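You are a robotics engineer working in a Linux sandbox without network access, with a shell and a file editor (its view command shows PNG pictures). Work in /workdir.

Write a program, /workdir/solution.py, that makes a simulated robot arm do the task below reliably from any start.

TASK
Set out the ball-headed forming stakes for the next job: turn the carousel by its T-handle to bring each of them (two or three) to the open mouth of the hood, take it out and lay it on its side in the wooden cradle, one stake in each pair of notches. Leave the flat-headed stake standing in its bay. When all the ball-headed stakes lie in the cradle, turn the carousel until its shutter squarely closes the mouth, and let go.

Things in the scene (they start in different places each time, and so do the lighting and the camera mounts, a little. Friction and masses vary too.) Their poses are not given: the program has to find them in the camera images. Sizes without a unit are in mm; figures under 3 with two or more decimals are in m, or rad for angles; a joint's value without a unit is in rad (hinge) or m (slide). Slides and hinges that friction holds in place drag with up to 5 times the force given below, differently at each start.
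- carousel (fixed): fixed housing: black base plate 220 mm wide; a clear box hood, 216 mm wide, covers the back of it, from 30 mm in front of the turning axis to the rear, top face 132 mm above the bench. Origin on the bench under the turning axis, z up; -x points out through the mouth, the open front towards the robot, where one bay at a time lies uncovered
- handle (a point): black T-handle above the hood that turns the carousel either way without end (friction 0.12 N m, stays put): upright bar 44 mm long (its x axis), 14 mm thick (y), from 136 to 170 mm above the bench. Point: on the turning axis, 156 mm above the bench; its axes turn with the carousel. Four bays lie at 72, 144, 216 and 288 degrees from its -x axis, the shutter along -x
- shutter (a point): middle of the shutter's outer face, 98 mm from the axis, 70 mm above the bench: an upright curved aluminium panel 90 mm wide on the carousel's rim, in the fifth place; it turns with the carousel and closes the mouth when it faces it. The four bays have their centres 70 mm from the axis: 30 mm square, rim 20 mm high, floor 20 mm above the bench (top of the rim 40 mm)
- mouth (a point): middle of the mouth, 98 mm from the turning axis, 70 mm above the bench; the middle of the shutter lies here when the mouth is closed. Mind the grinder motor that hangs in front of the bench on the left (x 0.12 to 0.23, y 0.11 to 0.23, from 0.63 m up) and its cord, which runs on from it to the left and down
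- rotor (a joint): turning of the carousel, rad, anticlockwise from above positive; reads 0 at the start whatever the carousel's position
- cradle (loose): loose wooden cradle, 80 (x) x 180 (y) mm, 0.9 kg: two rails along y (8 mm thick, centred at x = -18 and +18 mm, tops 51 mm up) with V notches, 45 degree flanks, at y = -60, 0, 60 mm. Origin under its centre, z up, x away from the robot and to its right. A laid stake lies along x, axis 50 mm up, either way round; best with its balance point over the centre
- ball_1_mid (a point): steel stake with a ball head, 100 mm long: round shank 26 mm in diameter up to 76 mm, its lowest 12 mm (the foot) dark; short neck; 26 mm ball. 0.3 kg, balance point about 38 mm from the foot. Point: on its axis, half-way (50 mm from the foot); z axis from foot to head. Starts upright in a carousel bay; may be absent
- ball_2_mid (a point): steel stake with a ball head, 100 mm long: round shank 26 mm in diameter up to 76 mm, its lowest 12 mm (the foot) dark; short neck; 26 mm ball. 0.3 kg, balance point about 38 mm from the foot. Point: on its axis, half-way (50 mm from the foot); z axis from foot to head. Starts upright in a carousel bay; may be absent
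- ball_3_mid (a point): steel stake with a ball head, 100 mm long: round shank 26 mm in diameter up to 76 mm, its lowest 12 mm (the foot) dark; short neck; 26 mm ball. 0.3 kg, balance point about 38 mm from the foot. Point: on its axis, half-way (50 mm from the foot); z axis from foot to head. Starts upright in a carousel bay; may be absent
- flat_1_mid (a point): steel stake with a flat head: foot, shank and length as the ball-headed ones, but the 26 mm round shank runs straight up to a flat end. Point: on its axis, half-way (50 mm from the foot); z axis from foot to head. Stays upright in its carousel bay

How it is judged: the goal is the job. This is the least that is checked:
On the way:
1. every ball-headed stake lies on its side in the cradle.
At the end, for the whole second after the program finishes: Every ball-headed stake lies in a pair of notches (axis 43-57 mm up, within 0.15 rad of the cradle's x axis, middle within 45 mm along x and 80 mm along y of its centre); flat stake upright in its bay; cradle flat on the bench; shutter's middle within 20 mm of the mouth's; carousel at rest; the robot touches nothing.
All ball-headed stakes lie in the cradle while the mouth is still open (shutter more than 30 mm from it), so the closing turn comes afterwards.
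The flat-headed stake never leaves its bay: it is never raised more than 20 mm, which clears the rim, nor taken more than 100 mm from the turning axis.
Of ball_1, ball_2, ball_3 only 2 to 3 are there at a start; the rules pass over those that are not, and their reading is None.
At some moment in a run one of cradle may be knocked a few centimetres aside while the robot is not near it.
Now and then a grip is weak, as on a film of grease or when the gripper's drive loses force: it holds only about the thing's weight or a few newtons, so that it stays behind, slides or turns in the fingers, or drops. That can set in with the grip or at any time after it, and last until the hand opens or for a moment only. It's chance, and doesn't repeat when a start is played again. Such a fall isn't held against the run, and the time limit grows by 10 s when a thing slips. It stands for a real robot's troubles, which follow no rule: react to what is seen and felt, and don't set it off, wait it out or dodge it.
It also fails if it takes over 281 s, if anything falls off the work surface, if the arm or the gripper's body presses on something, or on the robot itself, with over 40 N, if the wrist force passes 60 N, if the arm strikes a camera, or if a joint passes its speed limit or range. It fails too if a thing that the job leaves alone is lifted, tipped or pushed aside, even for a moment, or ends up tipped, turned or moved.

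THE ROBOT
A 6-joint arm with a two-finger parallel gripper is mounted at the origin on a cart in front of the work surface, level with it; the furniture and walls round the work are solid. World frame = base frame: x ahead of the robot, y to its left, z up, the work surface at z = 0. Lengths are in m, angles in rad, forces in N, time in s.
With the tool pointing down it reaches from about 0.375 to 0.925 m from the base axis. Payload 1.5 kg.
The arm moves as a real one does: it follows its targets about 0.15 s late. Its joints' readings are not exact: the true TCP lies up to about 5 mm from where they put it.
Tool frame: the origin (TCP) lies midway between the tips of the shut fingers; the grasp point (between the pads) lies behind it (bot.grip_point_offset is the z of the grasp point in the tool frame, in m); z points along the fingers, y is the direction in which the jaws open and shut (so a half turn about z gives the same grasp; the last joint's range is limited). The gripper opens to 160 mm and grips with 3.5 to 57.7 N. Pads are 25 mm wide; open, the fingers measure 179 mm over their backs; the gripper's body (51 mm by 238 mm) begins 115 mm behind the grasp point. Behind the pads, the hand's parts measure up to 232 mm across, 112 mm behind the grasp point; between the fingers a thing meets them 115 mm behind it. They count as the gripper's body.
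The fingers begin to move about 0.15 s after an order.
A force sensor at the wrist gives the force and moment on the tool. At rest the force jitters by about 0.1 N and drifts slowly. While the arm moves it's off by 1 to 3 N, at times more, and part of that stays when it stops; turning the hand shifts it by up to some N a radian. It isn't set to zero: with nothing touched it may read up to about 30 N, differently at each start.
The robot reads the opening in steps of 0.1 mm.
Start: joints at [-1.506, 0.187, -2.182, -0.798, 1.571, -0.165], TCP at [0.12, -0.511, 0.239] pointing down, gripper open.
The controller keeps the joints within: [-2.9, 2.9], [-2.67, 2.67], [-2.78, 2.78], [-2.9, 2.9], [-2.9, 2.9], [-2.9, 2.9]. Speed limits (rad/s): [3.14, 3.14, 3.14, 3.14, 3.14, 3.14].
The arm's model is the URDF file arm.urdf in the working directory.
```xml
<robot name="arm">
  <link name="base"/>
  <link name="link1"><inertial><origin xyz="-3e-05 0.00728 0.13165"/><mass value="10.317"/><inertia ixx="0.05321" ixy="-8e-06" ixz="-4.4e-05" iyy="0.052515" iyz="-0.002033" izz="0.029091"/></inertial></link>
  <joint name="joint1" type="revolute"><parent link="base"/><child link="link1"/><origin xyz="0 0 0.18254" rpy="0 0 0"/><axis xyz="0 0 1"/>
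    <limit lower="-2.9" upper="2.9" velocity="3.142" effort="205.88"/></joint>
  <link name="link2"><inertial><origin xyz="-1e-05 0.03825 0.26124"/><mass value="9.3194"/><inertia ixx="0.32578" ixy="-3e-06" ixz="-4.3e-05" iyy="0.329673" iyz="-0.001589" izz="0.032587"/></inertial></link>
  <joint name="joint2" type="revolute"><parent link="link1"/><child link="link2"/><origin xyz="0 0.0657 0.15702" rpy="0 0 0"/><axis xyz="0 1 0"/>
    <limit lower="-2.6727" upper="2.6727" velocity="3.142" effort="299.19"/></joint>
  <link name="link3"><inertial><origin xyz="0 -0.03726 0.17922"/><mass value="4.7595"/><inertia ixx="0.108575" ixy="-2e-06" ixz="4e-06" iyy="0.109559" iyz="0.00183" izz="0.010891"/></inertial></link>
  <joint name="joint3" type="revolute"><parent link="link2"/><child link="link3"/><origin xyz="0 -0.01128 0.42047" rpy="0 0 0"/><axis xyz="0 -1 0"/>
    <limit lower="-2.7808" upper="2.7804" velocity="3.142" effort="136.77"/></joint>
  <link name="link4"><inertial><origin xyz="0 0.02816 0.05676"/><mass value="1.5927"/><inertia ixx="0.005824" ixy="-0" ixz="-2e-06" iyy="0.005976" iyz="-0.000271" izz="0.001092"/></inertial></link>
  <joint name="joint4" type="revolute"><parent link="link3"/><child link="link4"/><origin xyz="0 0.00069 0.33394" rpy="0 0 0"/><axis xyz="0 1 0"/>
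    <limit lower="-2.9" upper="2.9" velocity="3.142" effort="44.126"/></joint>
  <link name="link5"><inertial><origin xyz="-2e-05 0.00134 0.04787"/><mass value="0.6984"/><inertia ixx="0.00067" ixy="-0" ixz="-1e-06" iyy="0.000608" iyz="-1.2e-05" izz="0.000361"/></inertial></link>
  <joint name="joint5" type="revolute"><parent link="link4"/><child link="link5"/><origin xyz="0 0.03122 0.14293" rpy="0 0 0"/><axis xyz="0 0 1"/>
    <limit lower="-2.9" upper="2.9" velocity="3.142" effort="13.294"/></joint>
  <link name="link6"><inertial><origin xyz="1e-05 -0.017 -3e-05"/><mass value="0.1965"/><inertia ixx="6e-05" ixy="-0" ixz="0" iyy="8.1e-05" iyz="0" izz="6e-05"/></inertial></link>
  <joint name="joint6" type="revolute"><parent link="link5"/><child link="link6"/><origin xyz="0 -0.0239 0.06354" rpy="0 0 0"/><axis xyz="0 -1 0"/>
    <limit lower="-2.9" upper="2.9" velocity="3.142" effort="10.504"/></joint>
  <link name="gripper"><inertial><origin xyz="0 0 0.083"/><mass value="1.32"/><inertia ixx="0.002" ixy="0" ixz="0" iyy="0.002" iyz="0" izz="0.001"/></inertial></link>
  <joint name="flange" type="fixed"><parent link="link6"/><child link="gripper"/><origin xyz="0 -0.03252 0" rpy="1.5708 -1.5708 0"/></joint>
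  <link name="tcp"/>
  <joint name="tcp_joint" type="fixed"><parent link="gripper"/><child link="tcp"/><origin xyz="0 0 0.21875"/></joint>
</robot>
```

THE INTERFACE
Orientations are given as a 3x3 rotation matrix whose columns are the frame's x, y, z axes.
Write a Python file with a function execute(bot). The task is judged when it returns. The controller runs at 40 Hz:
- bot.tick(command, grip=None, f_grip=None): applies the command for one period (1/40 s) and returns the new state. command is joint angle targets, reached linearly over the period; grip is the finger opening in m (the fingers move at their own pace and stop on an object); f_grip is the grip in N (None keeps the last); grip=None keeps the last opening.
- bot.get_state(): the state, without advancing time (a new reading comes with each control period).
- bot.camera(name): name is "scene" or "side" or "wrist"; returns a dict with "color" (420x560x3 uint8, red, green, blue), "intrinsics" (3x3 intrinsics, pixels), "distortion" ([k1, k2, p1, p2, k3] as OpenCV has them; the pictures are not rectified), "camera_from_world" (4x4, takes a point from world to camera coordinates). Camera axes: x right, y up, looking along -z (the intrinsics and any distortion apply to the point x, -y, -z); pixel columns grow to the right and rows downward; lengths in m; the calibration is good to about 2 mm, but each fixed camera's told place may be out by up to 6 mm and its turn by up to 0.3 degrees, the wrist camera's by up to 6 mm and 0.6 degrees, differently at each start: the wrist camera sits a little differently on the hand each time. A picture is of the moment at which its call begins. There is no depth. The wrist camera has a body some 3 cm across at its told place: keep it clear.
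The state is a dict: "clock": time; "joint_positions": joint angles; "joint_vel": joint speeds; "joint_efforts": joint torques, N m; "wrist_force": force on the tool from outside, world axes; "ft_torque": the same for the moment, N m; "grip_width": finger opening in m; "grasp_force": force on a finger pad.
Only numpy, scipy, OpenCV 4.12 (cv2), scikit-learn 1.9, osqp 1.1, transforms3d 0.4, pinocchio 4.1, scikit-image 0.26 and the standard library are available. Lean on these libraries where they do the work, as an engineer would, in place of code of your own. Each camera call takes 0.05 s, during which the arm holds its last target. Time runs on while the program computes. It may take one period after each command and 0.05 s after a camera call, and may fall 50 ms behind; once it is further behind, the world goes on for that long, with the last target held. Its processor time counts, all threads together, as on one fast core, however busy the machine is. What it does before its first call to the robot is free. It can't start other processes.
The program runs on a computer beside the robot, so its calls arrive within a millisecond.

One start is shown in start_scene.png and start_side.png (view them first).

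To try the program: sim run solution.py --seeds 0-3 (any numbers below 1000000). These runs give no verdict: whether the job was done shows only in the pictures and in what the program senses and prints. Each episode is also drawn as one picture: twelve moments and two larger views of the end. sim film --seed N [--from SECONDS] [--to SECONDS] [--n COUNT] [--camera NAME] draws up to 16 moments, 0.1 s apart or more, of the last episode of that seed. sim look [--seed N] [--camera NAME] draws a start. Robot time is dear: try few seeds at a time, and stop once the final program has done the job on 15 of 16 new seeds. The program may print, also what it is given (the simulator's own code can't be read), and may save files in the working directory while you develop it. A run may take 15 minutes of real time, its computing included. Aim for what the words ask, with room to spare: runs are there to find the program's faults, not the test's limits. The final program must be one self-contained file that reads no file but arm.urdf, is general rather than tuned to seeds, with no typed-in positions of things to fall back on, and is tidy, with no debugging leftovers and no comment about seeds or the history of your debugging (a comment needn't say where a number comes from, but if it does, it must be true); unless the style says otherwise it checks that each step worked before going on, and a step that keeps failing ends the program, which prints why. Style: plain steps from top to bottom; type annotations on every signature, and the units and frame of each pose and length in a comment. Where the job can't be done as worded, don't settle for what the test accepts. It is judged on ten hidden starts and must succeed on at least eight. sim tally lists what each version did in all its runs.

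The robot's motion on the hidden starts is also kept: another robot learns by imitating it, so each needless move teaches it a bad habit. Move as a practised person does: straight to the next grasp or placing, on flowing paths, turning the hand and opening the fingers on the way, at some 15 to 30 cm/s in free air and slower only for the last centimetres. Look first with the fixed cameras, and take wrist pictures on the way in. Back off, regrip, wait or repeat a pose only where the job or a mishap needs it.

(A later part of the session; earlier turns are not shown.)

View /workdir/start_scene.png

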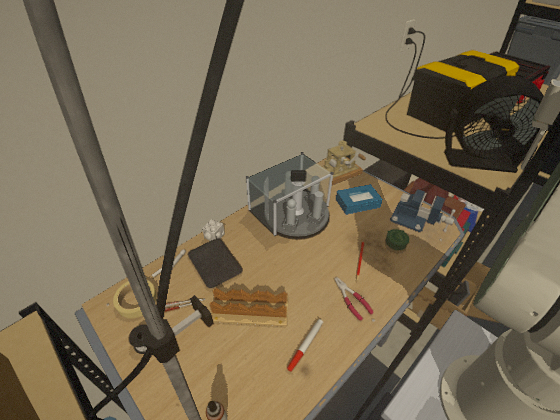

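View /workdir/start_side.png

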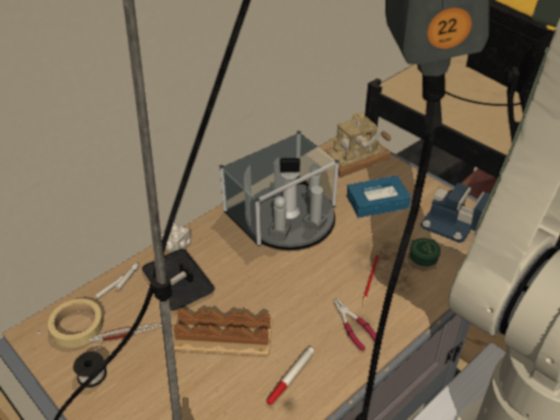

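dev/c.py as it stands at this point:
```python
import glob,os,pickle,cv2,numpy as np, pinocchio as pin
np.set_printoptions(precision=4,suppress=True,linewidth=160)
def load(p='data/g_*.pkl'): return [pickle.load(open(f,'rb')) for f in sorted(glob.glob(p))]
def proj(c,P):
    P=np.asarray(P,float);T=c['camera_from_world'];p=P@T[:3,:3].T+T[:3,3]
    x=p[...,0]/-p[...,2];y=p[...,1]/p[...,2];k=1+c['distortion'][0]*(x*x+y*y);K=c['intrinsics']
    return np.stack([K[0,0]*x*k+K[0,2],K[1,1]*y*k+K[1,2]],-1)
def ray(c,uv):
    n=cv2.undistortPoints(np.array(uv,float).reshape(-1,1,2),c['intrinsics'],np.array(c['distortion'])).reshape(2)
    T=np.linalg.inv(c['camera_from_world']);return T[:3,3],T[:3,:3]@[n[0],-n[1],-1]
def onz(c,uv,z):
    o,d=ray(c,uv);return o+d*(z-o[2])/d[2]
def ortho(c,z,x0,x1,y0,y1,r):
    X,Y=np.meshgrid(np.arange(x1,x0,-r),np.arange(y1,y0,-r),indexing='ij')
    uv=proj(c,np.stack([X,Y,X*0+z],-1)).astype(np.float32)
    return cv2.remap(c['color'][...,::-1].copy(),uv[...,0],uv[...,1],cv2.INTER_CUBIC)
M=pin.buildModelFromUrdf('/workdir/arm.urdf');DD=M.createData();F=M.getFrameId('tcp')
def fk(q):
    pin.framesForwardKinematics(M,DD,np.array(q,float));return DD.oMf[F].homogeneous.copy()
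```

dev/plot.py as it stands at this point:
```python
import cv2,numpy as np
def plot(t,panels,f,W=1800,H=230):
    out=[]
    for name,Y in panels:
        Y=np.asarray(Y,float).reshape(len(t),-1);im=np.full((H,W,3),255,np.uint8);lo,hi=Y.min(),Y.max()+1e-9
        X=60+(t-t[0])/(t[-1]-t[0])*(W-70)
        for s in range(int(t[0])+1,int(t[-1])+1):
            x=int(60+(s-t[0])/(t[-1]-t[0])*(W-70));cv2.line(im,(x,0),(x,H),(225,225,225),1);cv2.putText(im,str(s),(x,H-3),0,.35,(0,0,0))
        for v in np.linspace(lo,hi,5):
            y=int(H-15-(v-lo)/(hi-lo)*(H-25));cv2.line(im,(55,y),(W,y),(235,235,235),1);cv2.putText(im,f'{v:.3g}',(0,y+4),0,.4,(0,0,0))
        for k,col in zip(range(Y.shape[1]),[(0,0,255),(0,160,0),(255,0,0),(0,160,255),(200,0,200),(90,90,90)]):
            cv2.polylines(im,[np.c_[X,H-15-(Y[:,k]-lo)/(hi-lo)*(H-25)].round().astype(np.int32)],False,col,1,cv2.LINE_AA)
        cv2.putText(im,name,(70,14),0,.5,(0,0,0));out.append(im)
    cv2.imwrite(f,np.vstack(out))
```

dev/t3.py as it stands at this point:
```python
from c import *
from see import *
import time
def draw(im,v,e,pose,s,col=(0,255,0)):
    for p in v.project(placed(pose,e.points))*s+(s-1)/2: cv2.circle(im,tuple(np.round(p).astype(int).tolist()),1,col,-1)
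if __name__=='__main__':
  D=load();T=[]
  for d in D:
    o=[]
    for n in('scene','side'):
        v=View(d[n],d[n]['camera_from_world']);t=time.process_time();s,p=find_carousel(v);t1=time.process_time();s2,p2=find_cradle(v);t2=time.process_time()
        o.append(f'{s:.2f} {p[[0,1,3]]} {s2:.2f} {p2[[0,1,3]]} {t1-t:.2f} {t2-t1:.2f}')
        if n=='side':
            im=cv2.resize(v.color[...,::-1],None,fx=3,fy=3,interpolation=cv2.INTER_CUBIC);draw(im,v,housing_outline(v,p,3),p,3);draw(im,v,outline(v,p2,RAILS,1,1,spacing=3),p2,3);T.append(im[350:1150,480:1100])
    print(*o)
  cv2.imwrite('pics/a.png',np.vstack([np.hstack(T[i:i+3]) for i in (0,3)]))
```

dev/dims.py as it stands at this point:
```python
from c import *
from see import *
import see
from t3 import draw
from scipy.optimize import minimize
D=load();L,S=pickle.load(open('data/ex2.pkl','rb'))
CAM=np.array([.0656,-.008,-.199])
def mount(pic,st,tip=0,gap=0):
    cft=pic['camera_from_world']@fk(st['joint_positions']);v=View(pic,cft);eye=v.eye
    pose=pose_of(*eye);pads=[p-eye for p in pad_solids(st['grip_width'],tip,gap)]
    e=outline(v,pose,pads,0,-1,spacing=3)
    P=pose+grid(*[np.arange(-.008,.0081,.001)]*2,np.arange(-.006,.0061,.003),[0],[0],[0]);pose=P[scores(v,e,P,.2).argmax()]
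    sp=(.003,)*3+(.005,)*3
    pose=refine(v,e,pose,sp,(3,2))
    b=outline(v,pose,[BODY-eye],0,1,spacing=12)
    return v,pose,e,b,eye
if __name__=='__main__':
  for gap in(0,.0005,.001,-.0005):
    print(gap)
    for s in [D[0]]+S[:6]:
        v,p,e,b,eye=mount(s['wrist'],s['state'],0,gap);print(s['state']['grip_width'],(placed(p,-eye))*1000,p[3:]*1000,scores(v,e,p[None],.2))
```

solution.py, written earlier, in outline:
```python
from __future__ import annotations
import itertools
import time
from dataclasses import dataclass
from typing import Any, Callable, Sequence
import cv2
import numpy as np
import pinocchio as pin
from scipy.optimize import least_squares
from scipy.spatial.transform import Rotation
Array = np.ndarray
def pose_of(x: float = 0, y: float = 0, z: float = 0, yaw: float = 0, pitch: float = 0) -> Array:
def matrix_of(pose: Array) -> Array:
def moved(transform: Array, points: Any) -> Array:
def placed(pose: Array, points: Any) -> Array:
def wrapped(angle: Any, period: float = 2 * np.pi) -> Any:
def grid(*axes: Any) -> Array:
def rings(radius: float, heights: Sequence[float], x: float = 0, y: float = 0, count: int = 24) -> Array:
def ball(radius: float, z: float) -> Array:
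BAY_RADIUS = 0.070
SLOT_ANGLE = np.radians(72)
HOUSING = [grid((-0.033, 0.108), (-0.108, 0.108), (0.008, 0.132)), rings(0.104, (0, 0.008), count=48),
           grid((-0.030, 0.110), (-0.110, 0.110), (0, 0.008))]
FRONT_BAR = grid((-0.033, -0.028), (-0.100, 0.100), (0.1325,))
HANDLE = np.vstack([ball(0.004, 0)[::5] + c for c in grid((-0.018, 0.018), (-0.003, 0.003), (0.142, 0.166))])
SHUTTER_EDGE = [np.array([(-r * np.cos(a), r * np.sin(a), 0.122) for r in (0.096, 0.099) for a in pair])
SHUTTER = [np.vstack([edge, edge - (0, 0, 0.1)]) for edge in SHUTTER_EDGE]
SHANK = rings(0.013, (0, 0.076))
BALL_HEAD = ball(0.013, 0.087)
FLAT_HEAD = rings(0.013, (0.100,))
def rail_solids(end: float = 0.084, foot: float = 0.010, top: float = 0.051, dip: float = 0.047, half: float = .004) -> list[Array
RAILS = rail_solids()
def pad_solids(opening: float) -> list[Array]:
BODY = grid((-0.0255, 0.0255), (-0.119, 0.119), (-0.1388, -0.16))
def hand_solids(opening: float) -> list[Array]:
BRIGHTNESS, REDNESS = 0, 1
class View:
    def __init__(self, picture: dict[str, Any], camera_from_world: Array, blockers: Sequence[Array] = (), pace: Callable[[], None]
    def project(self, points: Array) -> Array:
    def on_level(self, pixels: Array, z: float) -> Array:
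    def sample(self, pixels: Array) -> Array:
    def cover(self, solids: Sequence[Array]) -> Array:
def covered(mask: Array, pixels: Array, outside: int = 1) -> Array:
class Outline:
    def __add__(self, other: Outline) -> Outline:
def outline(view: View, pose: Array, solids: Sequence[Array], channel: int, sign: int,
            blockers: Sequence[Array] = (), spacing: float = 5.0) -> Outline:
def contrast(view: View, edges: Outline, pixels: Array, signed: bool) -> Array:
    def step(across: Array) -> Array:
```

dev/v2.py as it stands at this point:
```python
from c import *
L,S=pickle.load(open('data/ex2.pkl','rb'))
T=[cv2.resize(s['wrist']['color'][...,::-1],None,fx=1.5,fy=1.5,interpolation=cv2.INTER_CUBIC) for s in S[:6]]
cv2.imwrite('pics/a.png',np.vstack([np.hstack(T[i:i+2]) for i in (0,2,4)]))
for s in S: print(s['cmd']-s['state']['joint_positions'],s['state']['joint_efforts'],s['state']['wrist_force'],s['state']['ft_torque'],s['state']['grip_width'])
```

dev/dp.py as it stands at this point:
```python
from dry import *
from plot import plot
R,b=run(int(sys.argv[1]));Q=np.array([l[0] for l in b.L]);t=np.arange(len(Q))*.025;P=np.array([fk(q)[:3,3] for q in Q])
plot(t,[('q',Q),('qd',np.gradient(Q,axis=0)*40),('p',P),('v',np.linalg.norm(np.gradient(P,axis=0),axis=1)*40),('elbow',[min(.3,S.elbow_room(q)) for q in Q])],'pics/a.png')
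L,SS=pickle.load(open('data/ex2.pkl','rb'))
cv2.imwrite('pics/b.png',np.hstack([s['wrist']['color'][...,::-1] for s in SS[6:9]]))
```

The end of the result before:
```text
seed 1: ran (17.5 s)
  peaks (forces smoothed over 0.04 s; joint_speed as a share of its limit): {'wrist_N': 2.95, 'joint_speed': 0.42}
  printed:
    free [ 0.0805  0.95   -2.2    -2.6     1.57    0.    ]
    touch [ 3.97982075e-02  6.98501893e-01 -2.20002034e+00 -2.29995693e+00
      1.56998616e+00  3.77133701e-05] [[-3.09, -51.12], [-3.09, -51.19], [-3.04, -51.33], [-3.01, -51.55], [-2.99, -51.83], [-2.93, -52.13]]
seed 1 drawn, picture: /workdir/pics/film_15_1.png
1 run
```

```bash
cd /workdir; time sim run dev/rec.py --seeds 1 --film
```

```text
seed 1: ran (49.33 s, 0.2 s of it while the program computed)
  peaks (forces smoothed over 0.04 s; joint_speed as a share of its limit): {'wrist_N': 19.5, 'joint_speed': 0.94}
  printed:
    0.9902996 0.8767958 [ 0.66209715 -0.09118196  0.         -0.00190249  0.          0.        ] 0.9636545 [ 0.4878666   0.16004651  0.         -0.84927996  0.          0.        ]
    2.75 carousel 0.74 [ 0.6618 -0.0849 -0.0054 -0.0046] [ 0.6621 -0.0858 -0.0054  2.5667] 5.708 [[0.33, 0.04], [3.54, 0.72]] [[0.87, 1.0], [0.86, 0.59], [0.96, 0.64], [0.87, 0.29]]
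    3.45 carousel 0.74 [ 0.6609 -0.0884 -0.0056 -0.0024] [ 0.6615 -0.0869 -0.0056  2.5733] 5.715 [[0.32, 0.07], [1.85, 0.21]] [[nan, 1.0], [0.86, 0.71], [0.85, 0.71], [0.93, 0.81]]
    handle 0.013779999999999999 [-1.81061879 -0.17673815  0.39925819] -1.9474012184321463 -0.5682478041874814
    turned [ 6.12944097e-04  0.00000000e+00 -1.55554747e-03  0.00000000e+00
      0.00000000e+00 -1.94740122e+00] 18.284863229588357 [ 4.12210183 -1.35751152 -6.42223089] 0.013779999999999999
    9.38 carousel 0.77 [ 0.6621 -0.0879 -0.0042 -0.0118] [ 0.6618 -0.0885 -0.0042  0.6272] 3.769 [[0.26, 0.13], [3.37, 0.55]] [[0.64, 0.94], [0.96, 0.93], [0.96, 0.59], [1.0, 0.65]]
    stake [ 0.00070222 -0.00248144  0.        ] 0.010605625895170334
    stake width 0.02522 [-0.68493879  0.65131599  1.08038795]
    12.82 cradle 0.81 [ 0.48438174  0.15840113  0.00142837 -0.8386119 ] [-0.00348486 -0.00164539  0.00142837  0.01066806]
    touch [-4.47047440e-06  3.03606441e-04 -2.25692575e-03] [-1.77264582  0.08488707  5.08848651] [ 0.52396768  0.20474011  0.04745028  0.42740324 -0.60299102 -0.7983824 ]
    17.12 carousel 0.87 [ 0.66   -0.0889 -0.004  -0.0096] [ 0.661  -0.0889 -0.004   0.6346] 3.776 [[0.07, 0.0], [2.13, 0.57]] [[0.82, 0.74], [0.53, 0.5], [nan, nan], [0.84, 0.79]]
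    handle 0.013779999999999999 [-1.41673789 -0.94161763  4.1781153 ] -1.2725669155980128 0.6346035363085267
    turned [-4.94167720e-04  0.00000000e+00  7.04916015e-04  0.00000000e+00
      0.00000000e+00 -1.27256692e+00] 15.544987708984392 [-3.45387014 -1.12346114  4.42940143] 0.013779999999999999
    21.38 carousel 0.78 [ 0.6611 -0.0882 -0.0043 -0.0012] [ 0.6617 -0.0885 -0.0043  2.518 ] 2.518 [[2.48, 0.44], [0.4, 0.16]] [[0.37, 1.0], [0.02, 0.26], [0.92, 0.89], [0.88, 0.63]]
    stake [ 0.00088776 -0.00131853  0.        ] 0.00591938910226375
    stake width 0.02522 [0.1065167  0.92935175 1.55384932]
    24.73 cradle 0.88 [ 0.48507717  0.15631995  0.00405215 -0.83800093] [ 0.00069544 -0.00208118  0.00262379  0.00061097]
    touch [-0.00032792 -0.00010657 -0.00192921] [-1.5226176  -0.94098152  4.6781491 ] [ 0.48019069  0.16268499  0.0501014   0.39707863 -0.63226174 -0.77759779]
    28.25 carousel 0.79 [ 6.611e-01 -8.820e-02 -4.200e-03  4.000e-04] [ 0.6614 -0.0874 -0.0042  2.5087] 2.509 [[2.37, 0.85], [0.26, 0.13]] [[0.35, 0.77], [0.25, 0.05], [0.36, 0.39], [0.7, 0.61]]
    handle 0.013779999999999999 [-2.19138077 -0.13655395  3.06938501] -1.2516214165295523 -0.6328960694453638
    turned [-3.02370198e-07  0.00000000e+00  5.41348538e-07  0.00000000e+00
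      0.00000000e+00 -1.25162142e+00] 7.152662945825515 [-2.96591573 -2.35918636  2.30229567] 0.013909999999999999
    32.88 carousel 0.70 [ 0.6624 -0.0879 -0.0047 -0.0058] [ 0.6623 -0.0886 -0.0047  1.2709] 1.271 [[1.63, 0.25], [0.14, 0.07]] [[0.67, 1.0], [0.09, 0.14], [nan, 0.61], [0.94, 0.93]]
    stake [ 0.00069811 -0.00145849  0.        ] 0.02008431006859368
    stake width 0.02522 [-0.29458985  0.25560109  1.37239215]
    36.27 cradle 0.96 [ 0.48512005  0.15434028  0.00584103 -0.8386269 ] [ 4.28781087e-05 -1.97966446e-03  1.78887811e-03 -6.25975424e-04]
    touch [-0.00029547 -0.00012689 -0.00067775] [-1.84508517 -1.13401694  6.7695199 ] [ 0.43591858  0.12087308  0.05197733  0.33655023 -0.69269645 -0.7376395 ]
    40.92 carousel 0.89 [ 0.6619 -0.0881 -0.0069 -0.0057] [ 0.662  -0.0897 -0.0069  1.2656] 4.407 [[0.0, 0.0], [0.29, 0.06]] [[0.56, 0.53], [nan, nan], [nan, nan], [0.24, 0.27]]
    handle 0.013779999999999999 [ 0.00402578 -1.09553856 -2.53403726] -4.412889985833639 1.2655959816512854
    turned [-1.19567296e-03 -4.69360053e-04  1.12977608e-04  0.00000000e+00
      0.00000000e+00 -4.41288999e+00] 14.982262181444689 [ 2.09059006 -7.44559924 -6.72837628] 0.013779999999999999
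    48.02 carousel 0.72 [ 0.6633 -0.0878 -0.003  -0.0053] [ 6.627e-01 -8.860e-02 -3.000e-03 -5.000e-04] 3.141 [[0.54, 0.08], [1.51, 0.36]] [[0.47, 0.88], [0.28, 0.28], [0.18, 0.14], [0.23, 0.71]]
    shutter off -3.1367999015186987
    log 018685
seed 1 drawn, picture: /workdir/pics/film_16_1.png
1 run

real	0m35.193s
user	0m0.030s
sys	0m0.000s
```

View /workdir/pics/film_16_1.png

```bash
cd /workdir; cat > dev/show.py <<'E'
from c import *
import sys
from plot import plot
log=pickle.load(open(f'data/r_{sys.argv[1]}.pkl','rb'))
P=[p for p in log['pics'] if p['name']=='wrist'][1:]
if len(sys.argv)>2:P=[p for p in log['pics'] if float(sys.argv[2])<=p['state']['clock']<=float(sys.argv[3])]
T=[]
for p in P[:20]:
    im=p['pic']['color'][:360 if len(sys.argv)<3 else 420,:,::-1].copy();cv2.putText(im,f"{p['state']['clock']:.1f} {[w for w in p['where'] if w[0]!='_'][2:5]}",(3,350),0,.45,(0,255,255));T.append(im)
while len(T)%4:T.append(T[0]*0)
cv2.imwrite('pics/a.png',np.vstack([np.hstack(T[i:i+4]) for i in range(0,len(T),4)]))
K=[k[2] for k in log['ticks']];t=np.array([k['clock'] for k in K]);g=lambda n:np.array([k[n] for k in K])
p=np.array([fk(q)[:3,3] for q in g('joint_positions')])
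plot(t,[('qd',g('joint_vel')),('p',p),('v',np.linalg.norm(np.gradient(p,t,axis=0),axis=1)),('F',g('wrist_force')-g('wrist_force')[0]),('M',g('ft_torque')),('w',np.minimum(g('grip_width'),.065)),('gf',g('grasp_force'))],'pics/b.png',H=200)
E
python dev/show.py 018685
```

View /workdir/pics/a.png

View /workdir/pics/b.png

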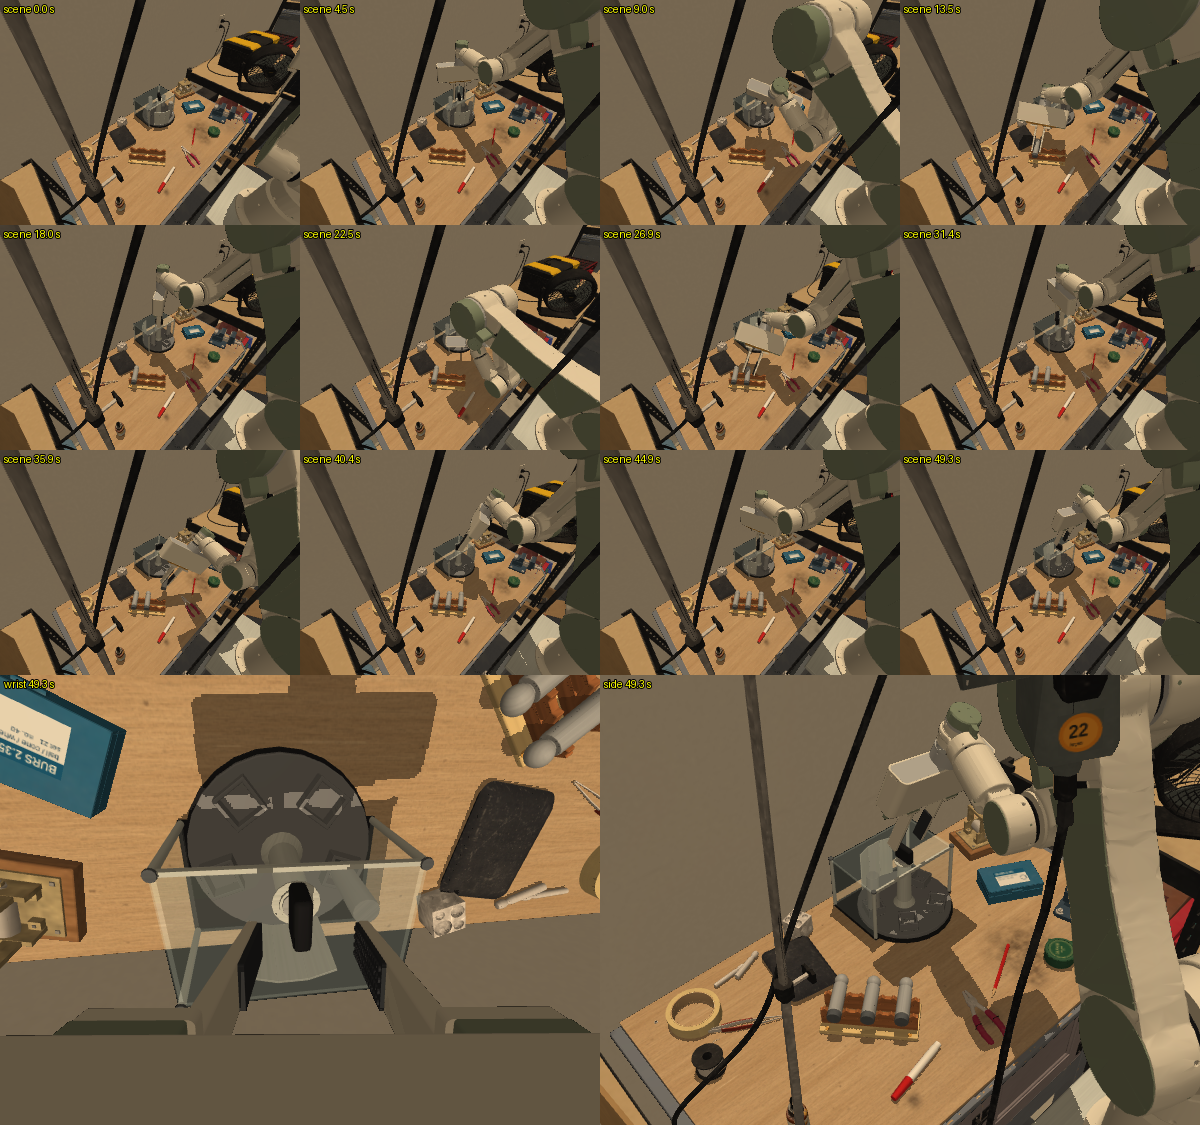

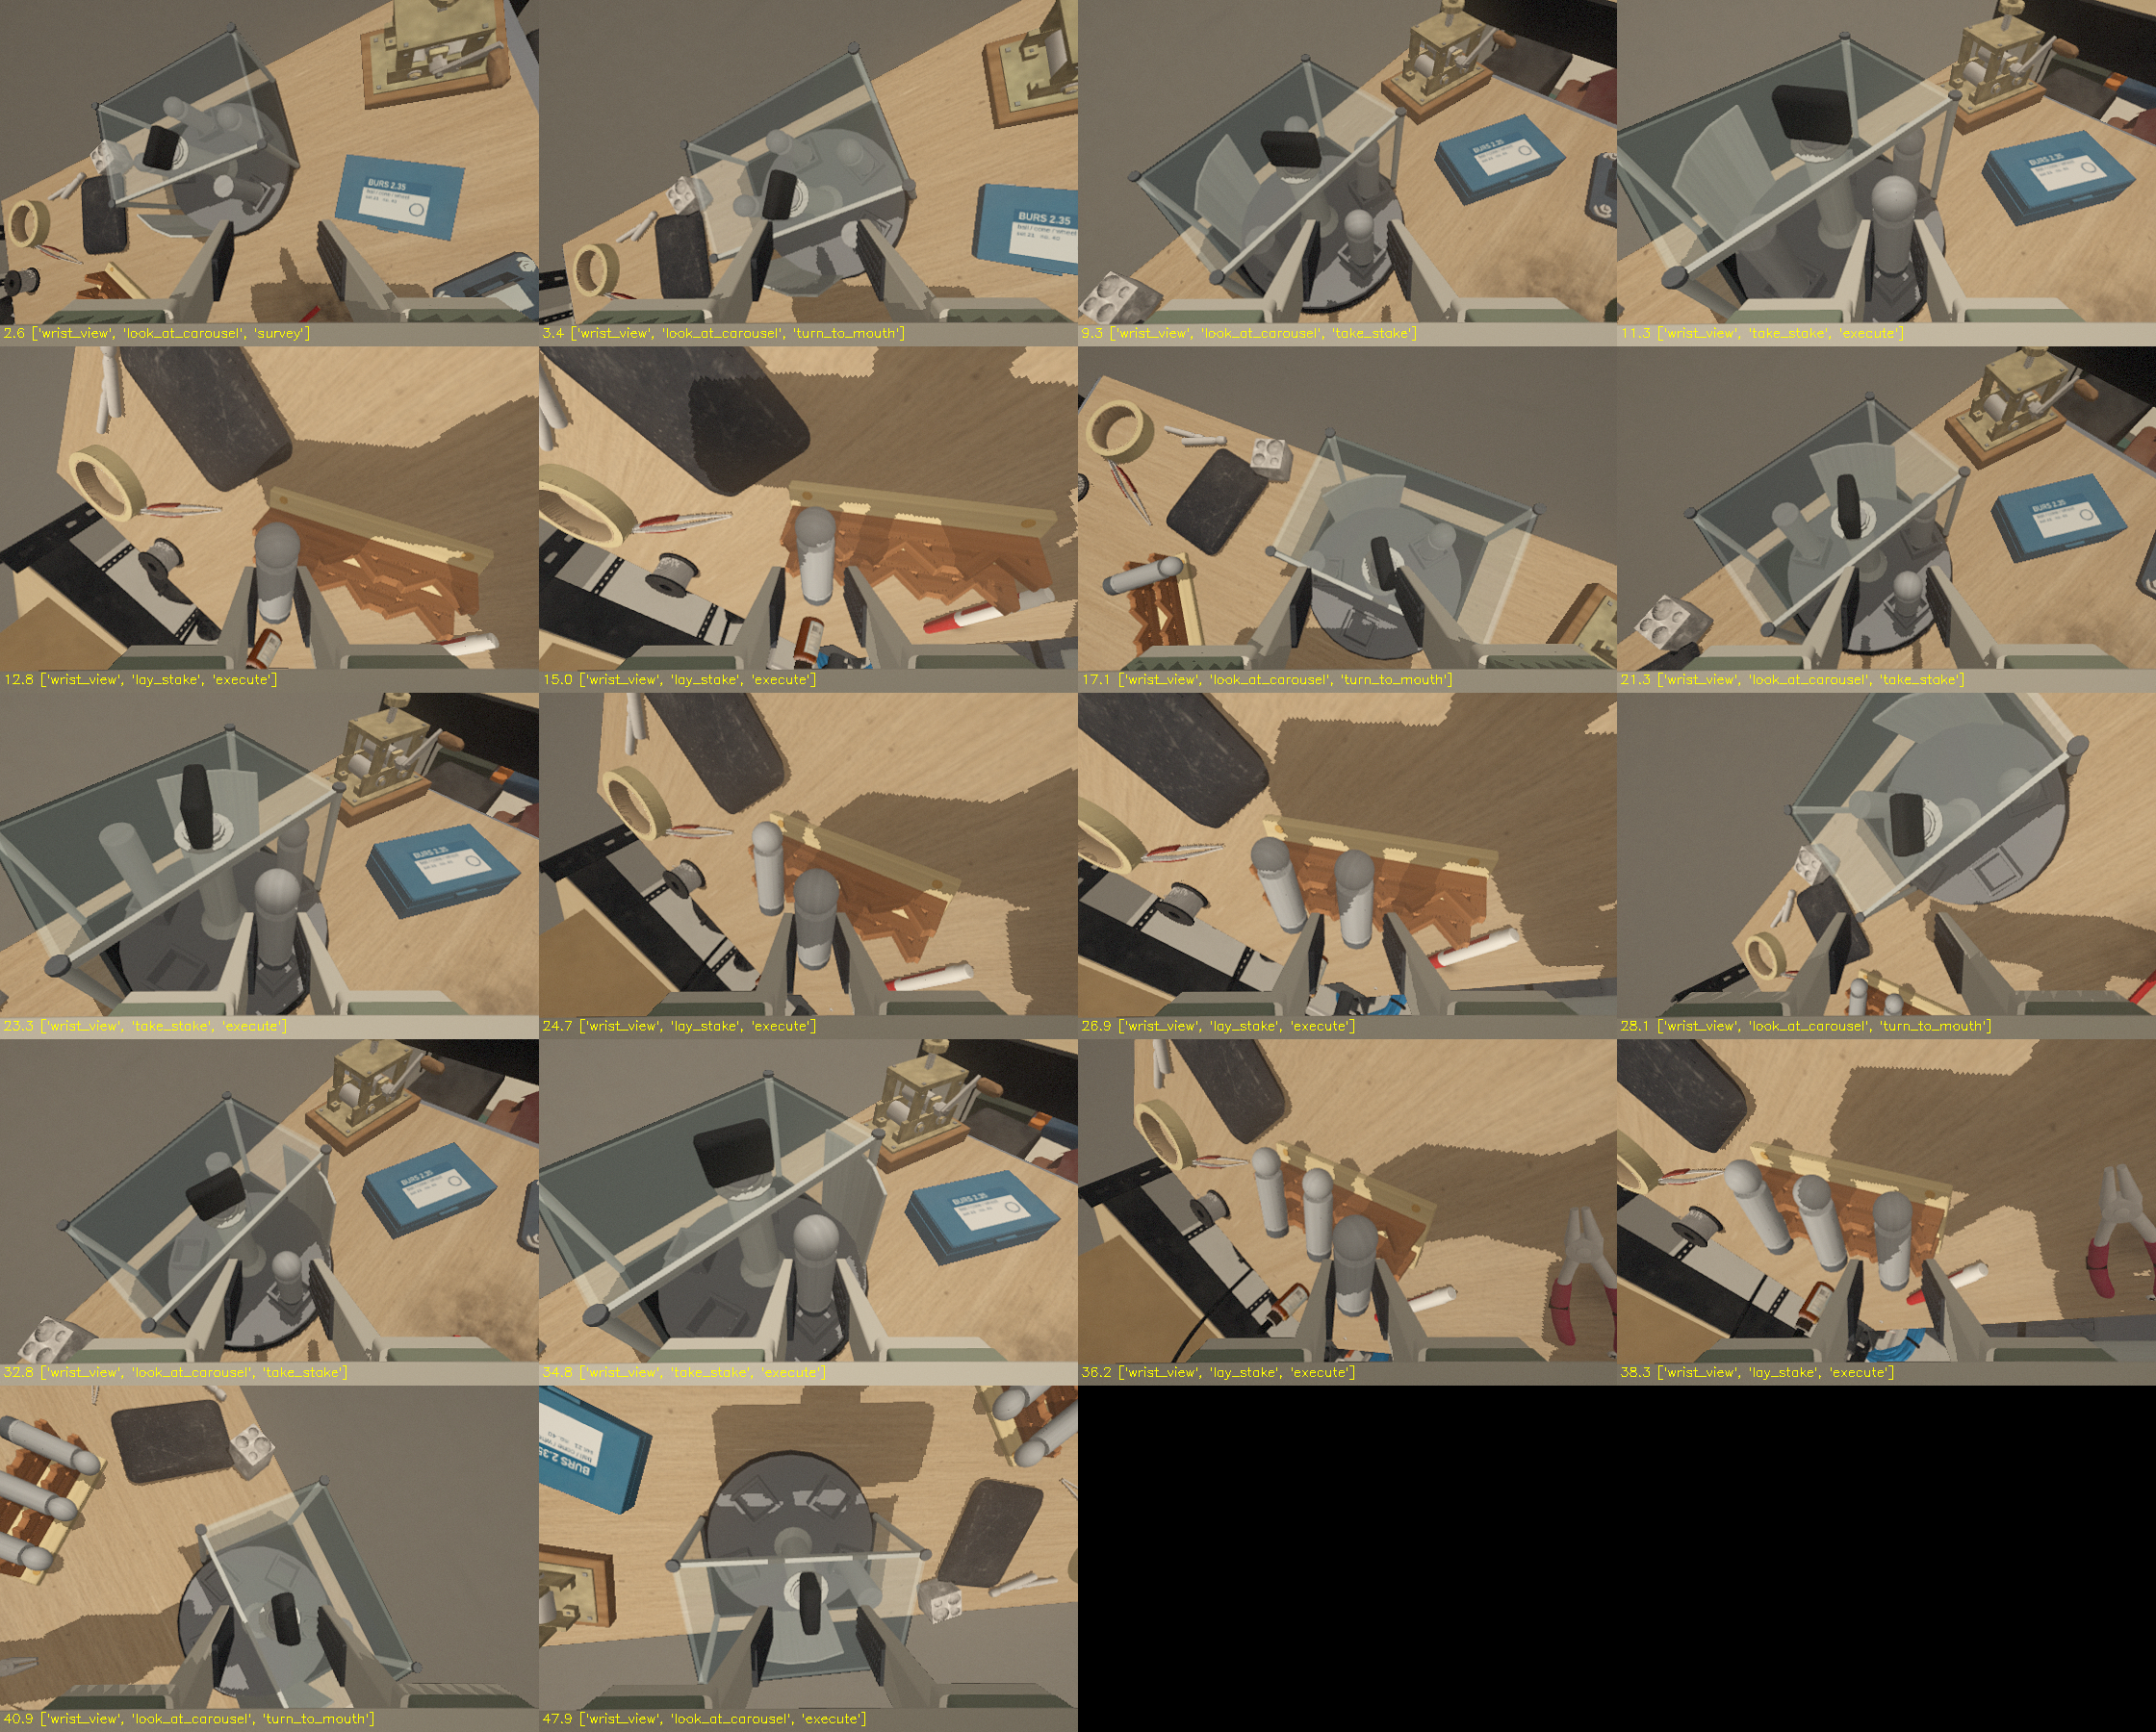

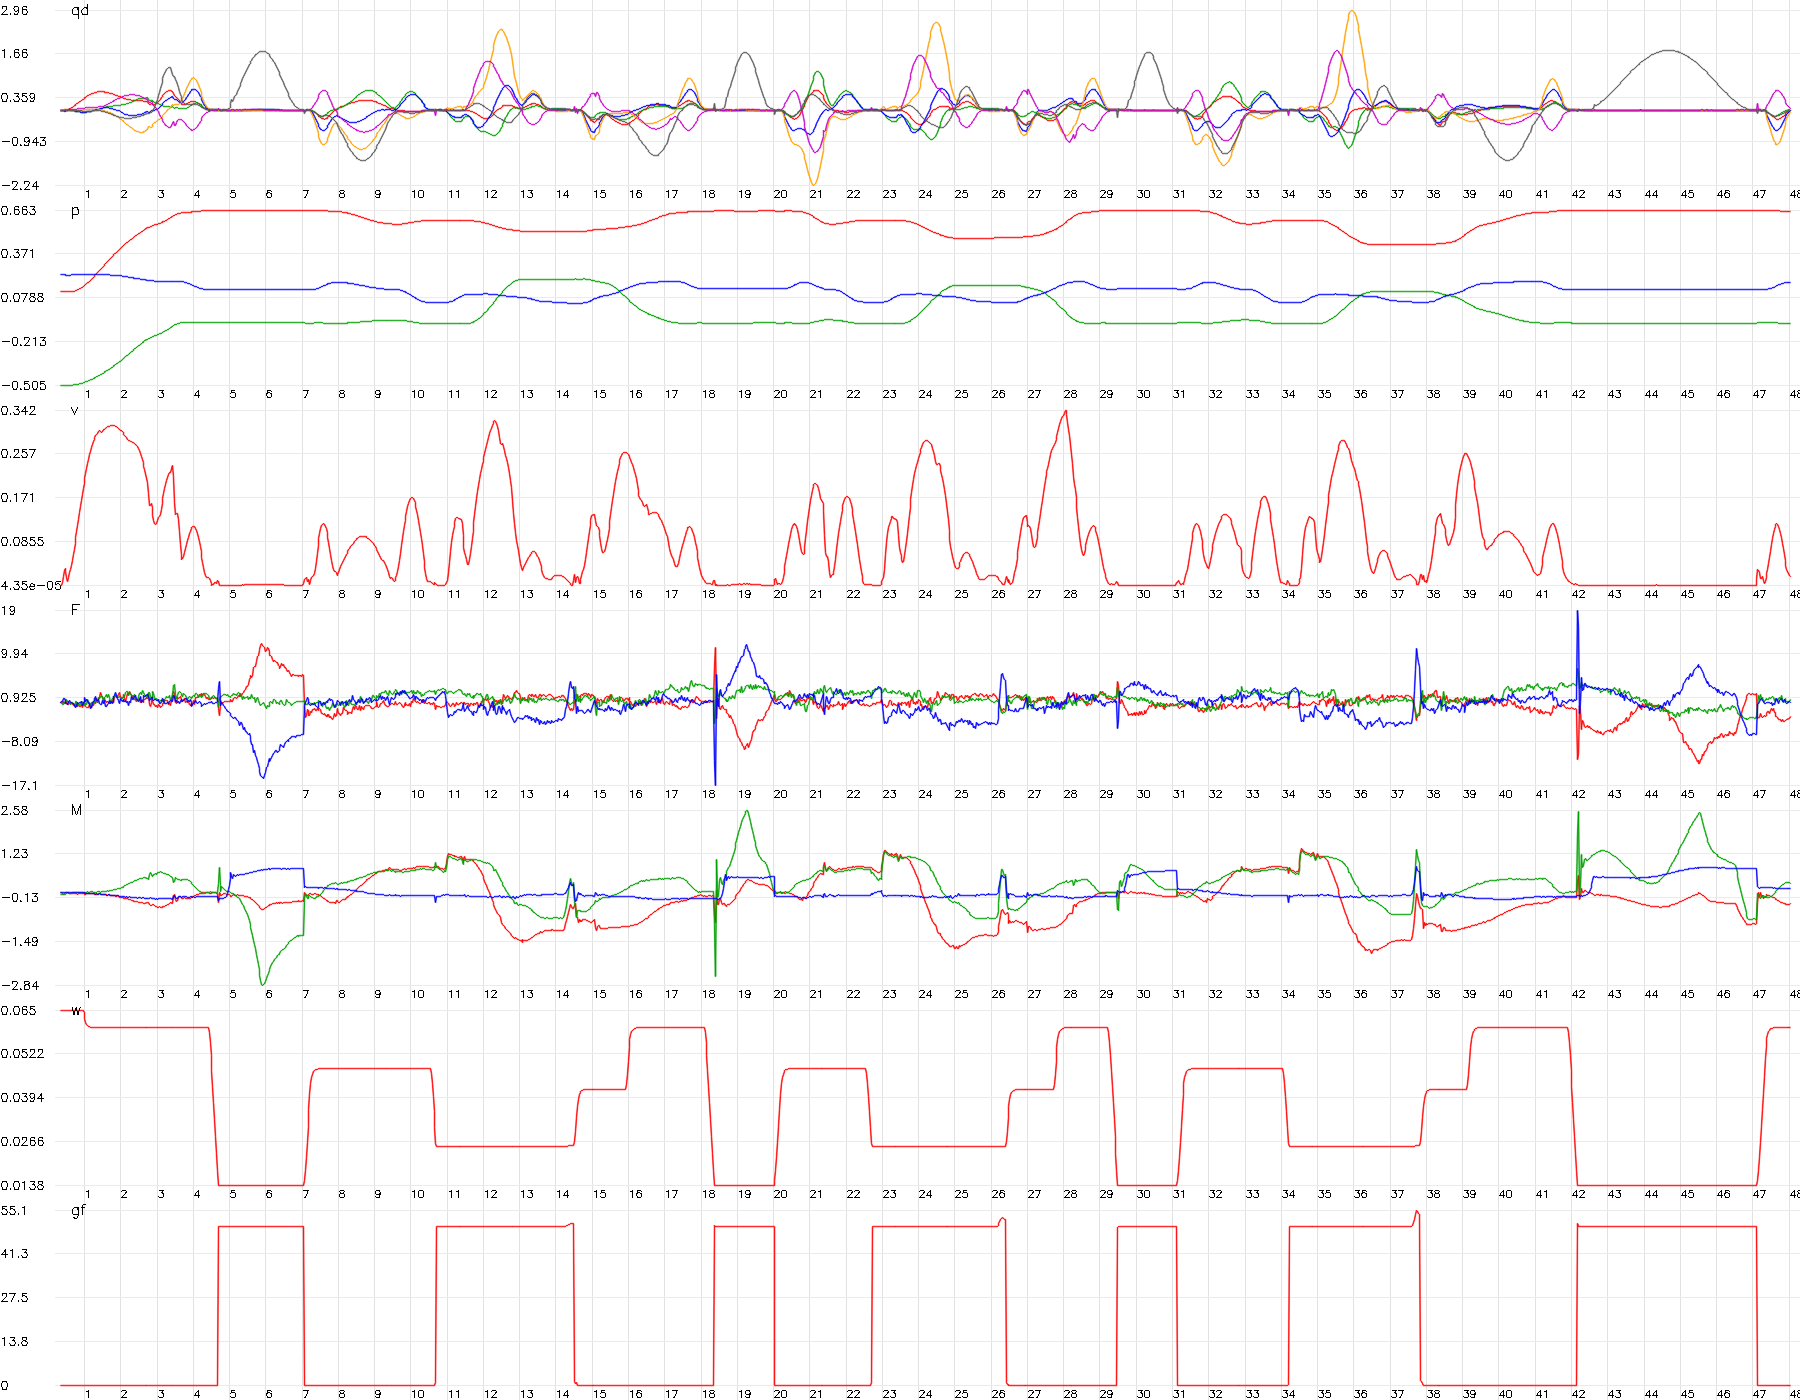

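```bash
cd /workdir; cat > dev/dims.py <<'E'
from c import *
import sys;sys.path.insert(0,'/workdir')
import solution as S
from solution import *
from t3 import draw
def views(key):
    log=pickle.load(open(f'data/r_{key}.pkl','rb'));P=log['pics'];w=[p for p in P if p['name']=='wrist']
    _,m=calibrate_wrist(w[0]['pic'],fk(w[0]['state']['joint_positions']),w[0]['state']['grip_width'])
    sc=[p for p in P if p['name']=='scene'][0]['pic'];v=View(sc,sc['camera_from_world']);H=find_carousel(v)[1];C=find_cradle(v)[1];O=[]
    for p in w[1:]:
        tool=fk(p['state']['joint_positions']);v=View(p['pic'],m@np.linalg.inv(tool),[moved(tool,h) for h in hand_solids(p['state']['grip_width'])]);v.tool=tool;v.where=p['where'];v.t=p['state']['clock'];v.w=p['state']['grip_width'];O.append(v)
    return O,H,C,m
def offs(v,e,pose,R=3,signed=True):
    o=np.arange(-R,R+.01,.1);px=v.project(placed(pose,e.points));st=cv2.GaussianBlur(contrast(v,e,px+o[:,None,None]*e.normals,signed),(1,11),0)
    d=np.linalg.norm(placed(pose,e.points)-v.eye,axis=1)/298*1000
    return o[st.argmax(0)]*d,st.max(0)
def descend(cost,x,names,steps=(.001,.0005,.00025)):
    best=cost(x)
    for st in steps:
        for it in range(4):
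            ch=False
            for i in range(len(x)):
                for s in(st,-st):
                    y=x.copy();y[i]+=s;c=cost(y)
                    if c<best:best,x,ch=c,y,True;break
            if not ch:break
        print(round(best,4),dict(zip(names,(x*1000).round(2).tolist())))
    return x
if __name__=='__main__':
    V,H,C,m=views(sys.argv[1])
    VC=[v for v in V if 'look_at_carousel' in v.where or 'take_stake' in v.where]
    F=[fit_carousel(v,H) for v in VC]
    def model(v,f,x):
        fr,re,hw,rb,bw,b0,b1,bz,hz0,hr,hl,ht,sz,sr=x
        HO=[grid((fr,re),(-hw,hw),(.008,.132)),rings(rb,(0,.008),count=48),grid((-.03,bw),(-bw,bw),(0,.008))]
        bar=grid((b0,b1),(-.1,.1),(bz,));ha=np.vstack([ball(hr,0)[::5]+c for c in grid((hr-hl,hl-hr),(hr-ht,ht-hr),(hz0+hr,.17-hr))])
        sh=[np.array([(-r*np.cos(a),r*np.sin(a),sz) for r in(sr-.0015,sr+.0015) for a in pr]) for pr in itertools.pairwise(np.linspace(-.455,.455,4))]
        h,r=f[1],f[2]
        e=outline(v,h,HO,1,-1,[placed(r,s) for s in SHUTTER])+outline(v,h,[bar],0,1)
        h=refine(v,e,h,(.01,.01,.004,.1,0,0),(2,));r=pose_of(*h[:3],r[3])
        e2=outline(v,r,[ha],0,-1,spacing=2)+outline(v,r,sh,0,1,spacing=4);r=refine(v,e2,r,(0,0,0,.1,0,0),(2,))
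        return e,h,e2,r
    def cost(x):
        c=0
        for v,f in zip(VC,F):
            e,h,e2,r=model(v,f,x);c-=scores(v,e,h[None],.3)[0]+.5*scores(v,e2,r[None],.8)[0]
        return c/len(VC)
    x=descend(cost,np.array([-.033,.108,.108,.104,.11,-.033,-.028,.1325,.138,.004,.022,.007,.122,.0975]),'fr re hw rb bw b0 b1 bz hz0 hr hl ht sz sr'.split())
    T=[]
    for v,f in zip(VC,F):
        e,h,e2,r=model(v,f,x);print(v.t,h[:4],r[3]);im=cv2.resize(v.color[...,::-1],None,fx=3,fy=3,interpolation=cv2.INTER_CUBIC);draw(im,v,e,h,3);draw(im,v,e2,r,3)
        T.append(cv2.getRectSubPix(im,(1000,800),tuple(v.project(h[None,:3]+[0,0,.09])[0]*3)))
    cv2.imwrite('pics/a.png',np.vstack([np.hstack([T[i],T[j]]) for i,j in((1,2),(4,5))]))
E
time python dev/dims.py 018685
```

View /workdir/pics/a.png

```text
-0.7716 {'fr': -34.0, 're': 106.0, 'hw': 108.0, 'rb': 104.0, 'bw': 109.0, 'b0': -32.0, 'b1': -28.0, 'bz': 132.5, 'hz0': 137.0, 'hr': 4.0, 'hl': 22.0, 'ht': 7.0, 'sz': 119.0, 'sr': 98.5}
-0.7794 {'fr': -34.0, 're': 105.5, 'hw': 108.0, 'rb': 104.0, 'bw': 108.5, 'b0': -32.5, 'b1': -28.0, 'bz': 132.5, 'hz0': 137.0, 'hr': 4.0, 'hl': 22.0, 'ht': 7.0, 'sz': 119.0, 'sr': 98.5}
-0.7864 {'fr': -33.75, 're': 105.5, 'hw': 108.0, 'rb': 104.0, 'bw': 108.75, 'b0': -32.5, 'b1': -27.75, 'bz': 132.75, 'hz0': 136.75, 'hr': 4.25, 'hl': 22.0, 'ht': 7.0, 'sz': 118.75, 'sr': 98.75}
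2.65 [ 0.661  -0.0868 -0.0027 -0.0081] 5.718844966032859
3.35 [ 0.6606 -0.0887 -0.0018 -0.0068] 5.710370030496793
9.275 [ 0.6617 -0.0879 -0.0035 -0.0086] 3.7673713895577885
11.3 [ 0.6617 -0.0877 -0.0031 -0.0103] 3.7551923566657583
17.05 [ 0.6607 -0.089  -0.0021 -0.0067] 3.7794307723737313
21.275 [ 0.6613 -0.088  -0.0031 -0.0073] 2.520062147307861
23.3 [ 0.662  -0.0884 -0.0036 -0.0105] 2.5142474265169166
28.15 [ 0.6609 -0.0882 -0.0016 -0.0059] 2.516597626949137
32.775 [ 0.6617 -0.0879 -0.0035 -0.0072] 1.2627949046863796
34.8 [ 0.6623 -0.0882 -0.0038 -0.0102] 1.2748247078447157
40.85 [ 0.6611 -0.0897 -0.002  -0.0063] 4.408045957001229
47.925 [ 0.6624 -0.0886 -0.0018 -0.0073] 3.1442669726824564

real	0m25.777s
user	0m26.211s
sys	0m0.130s
```

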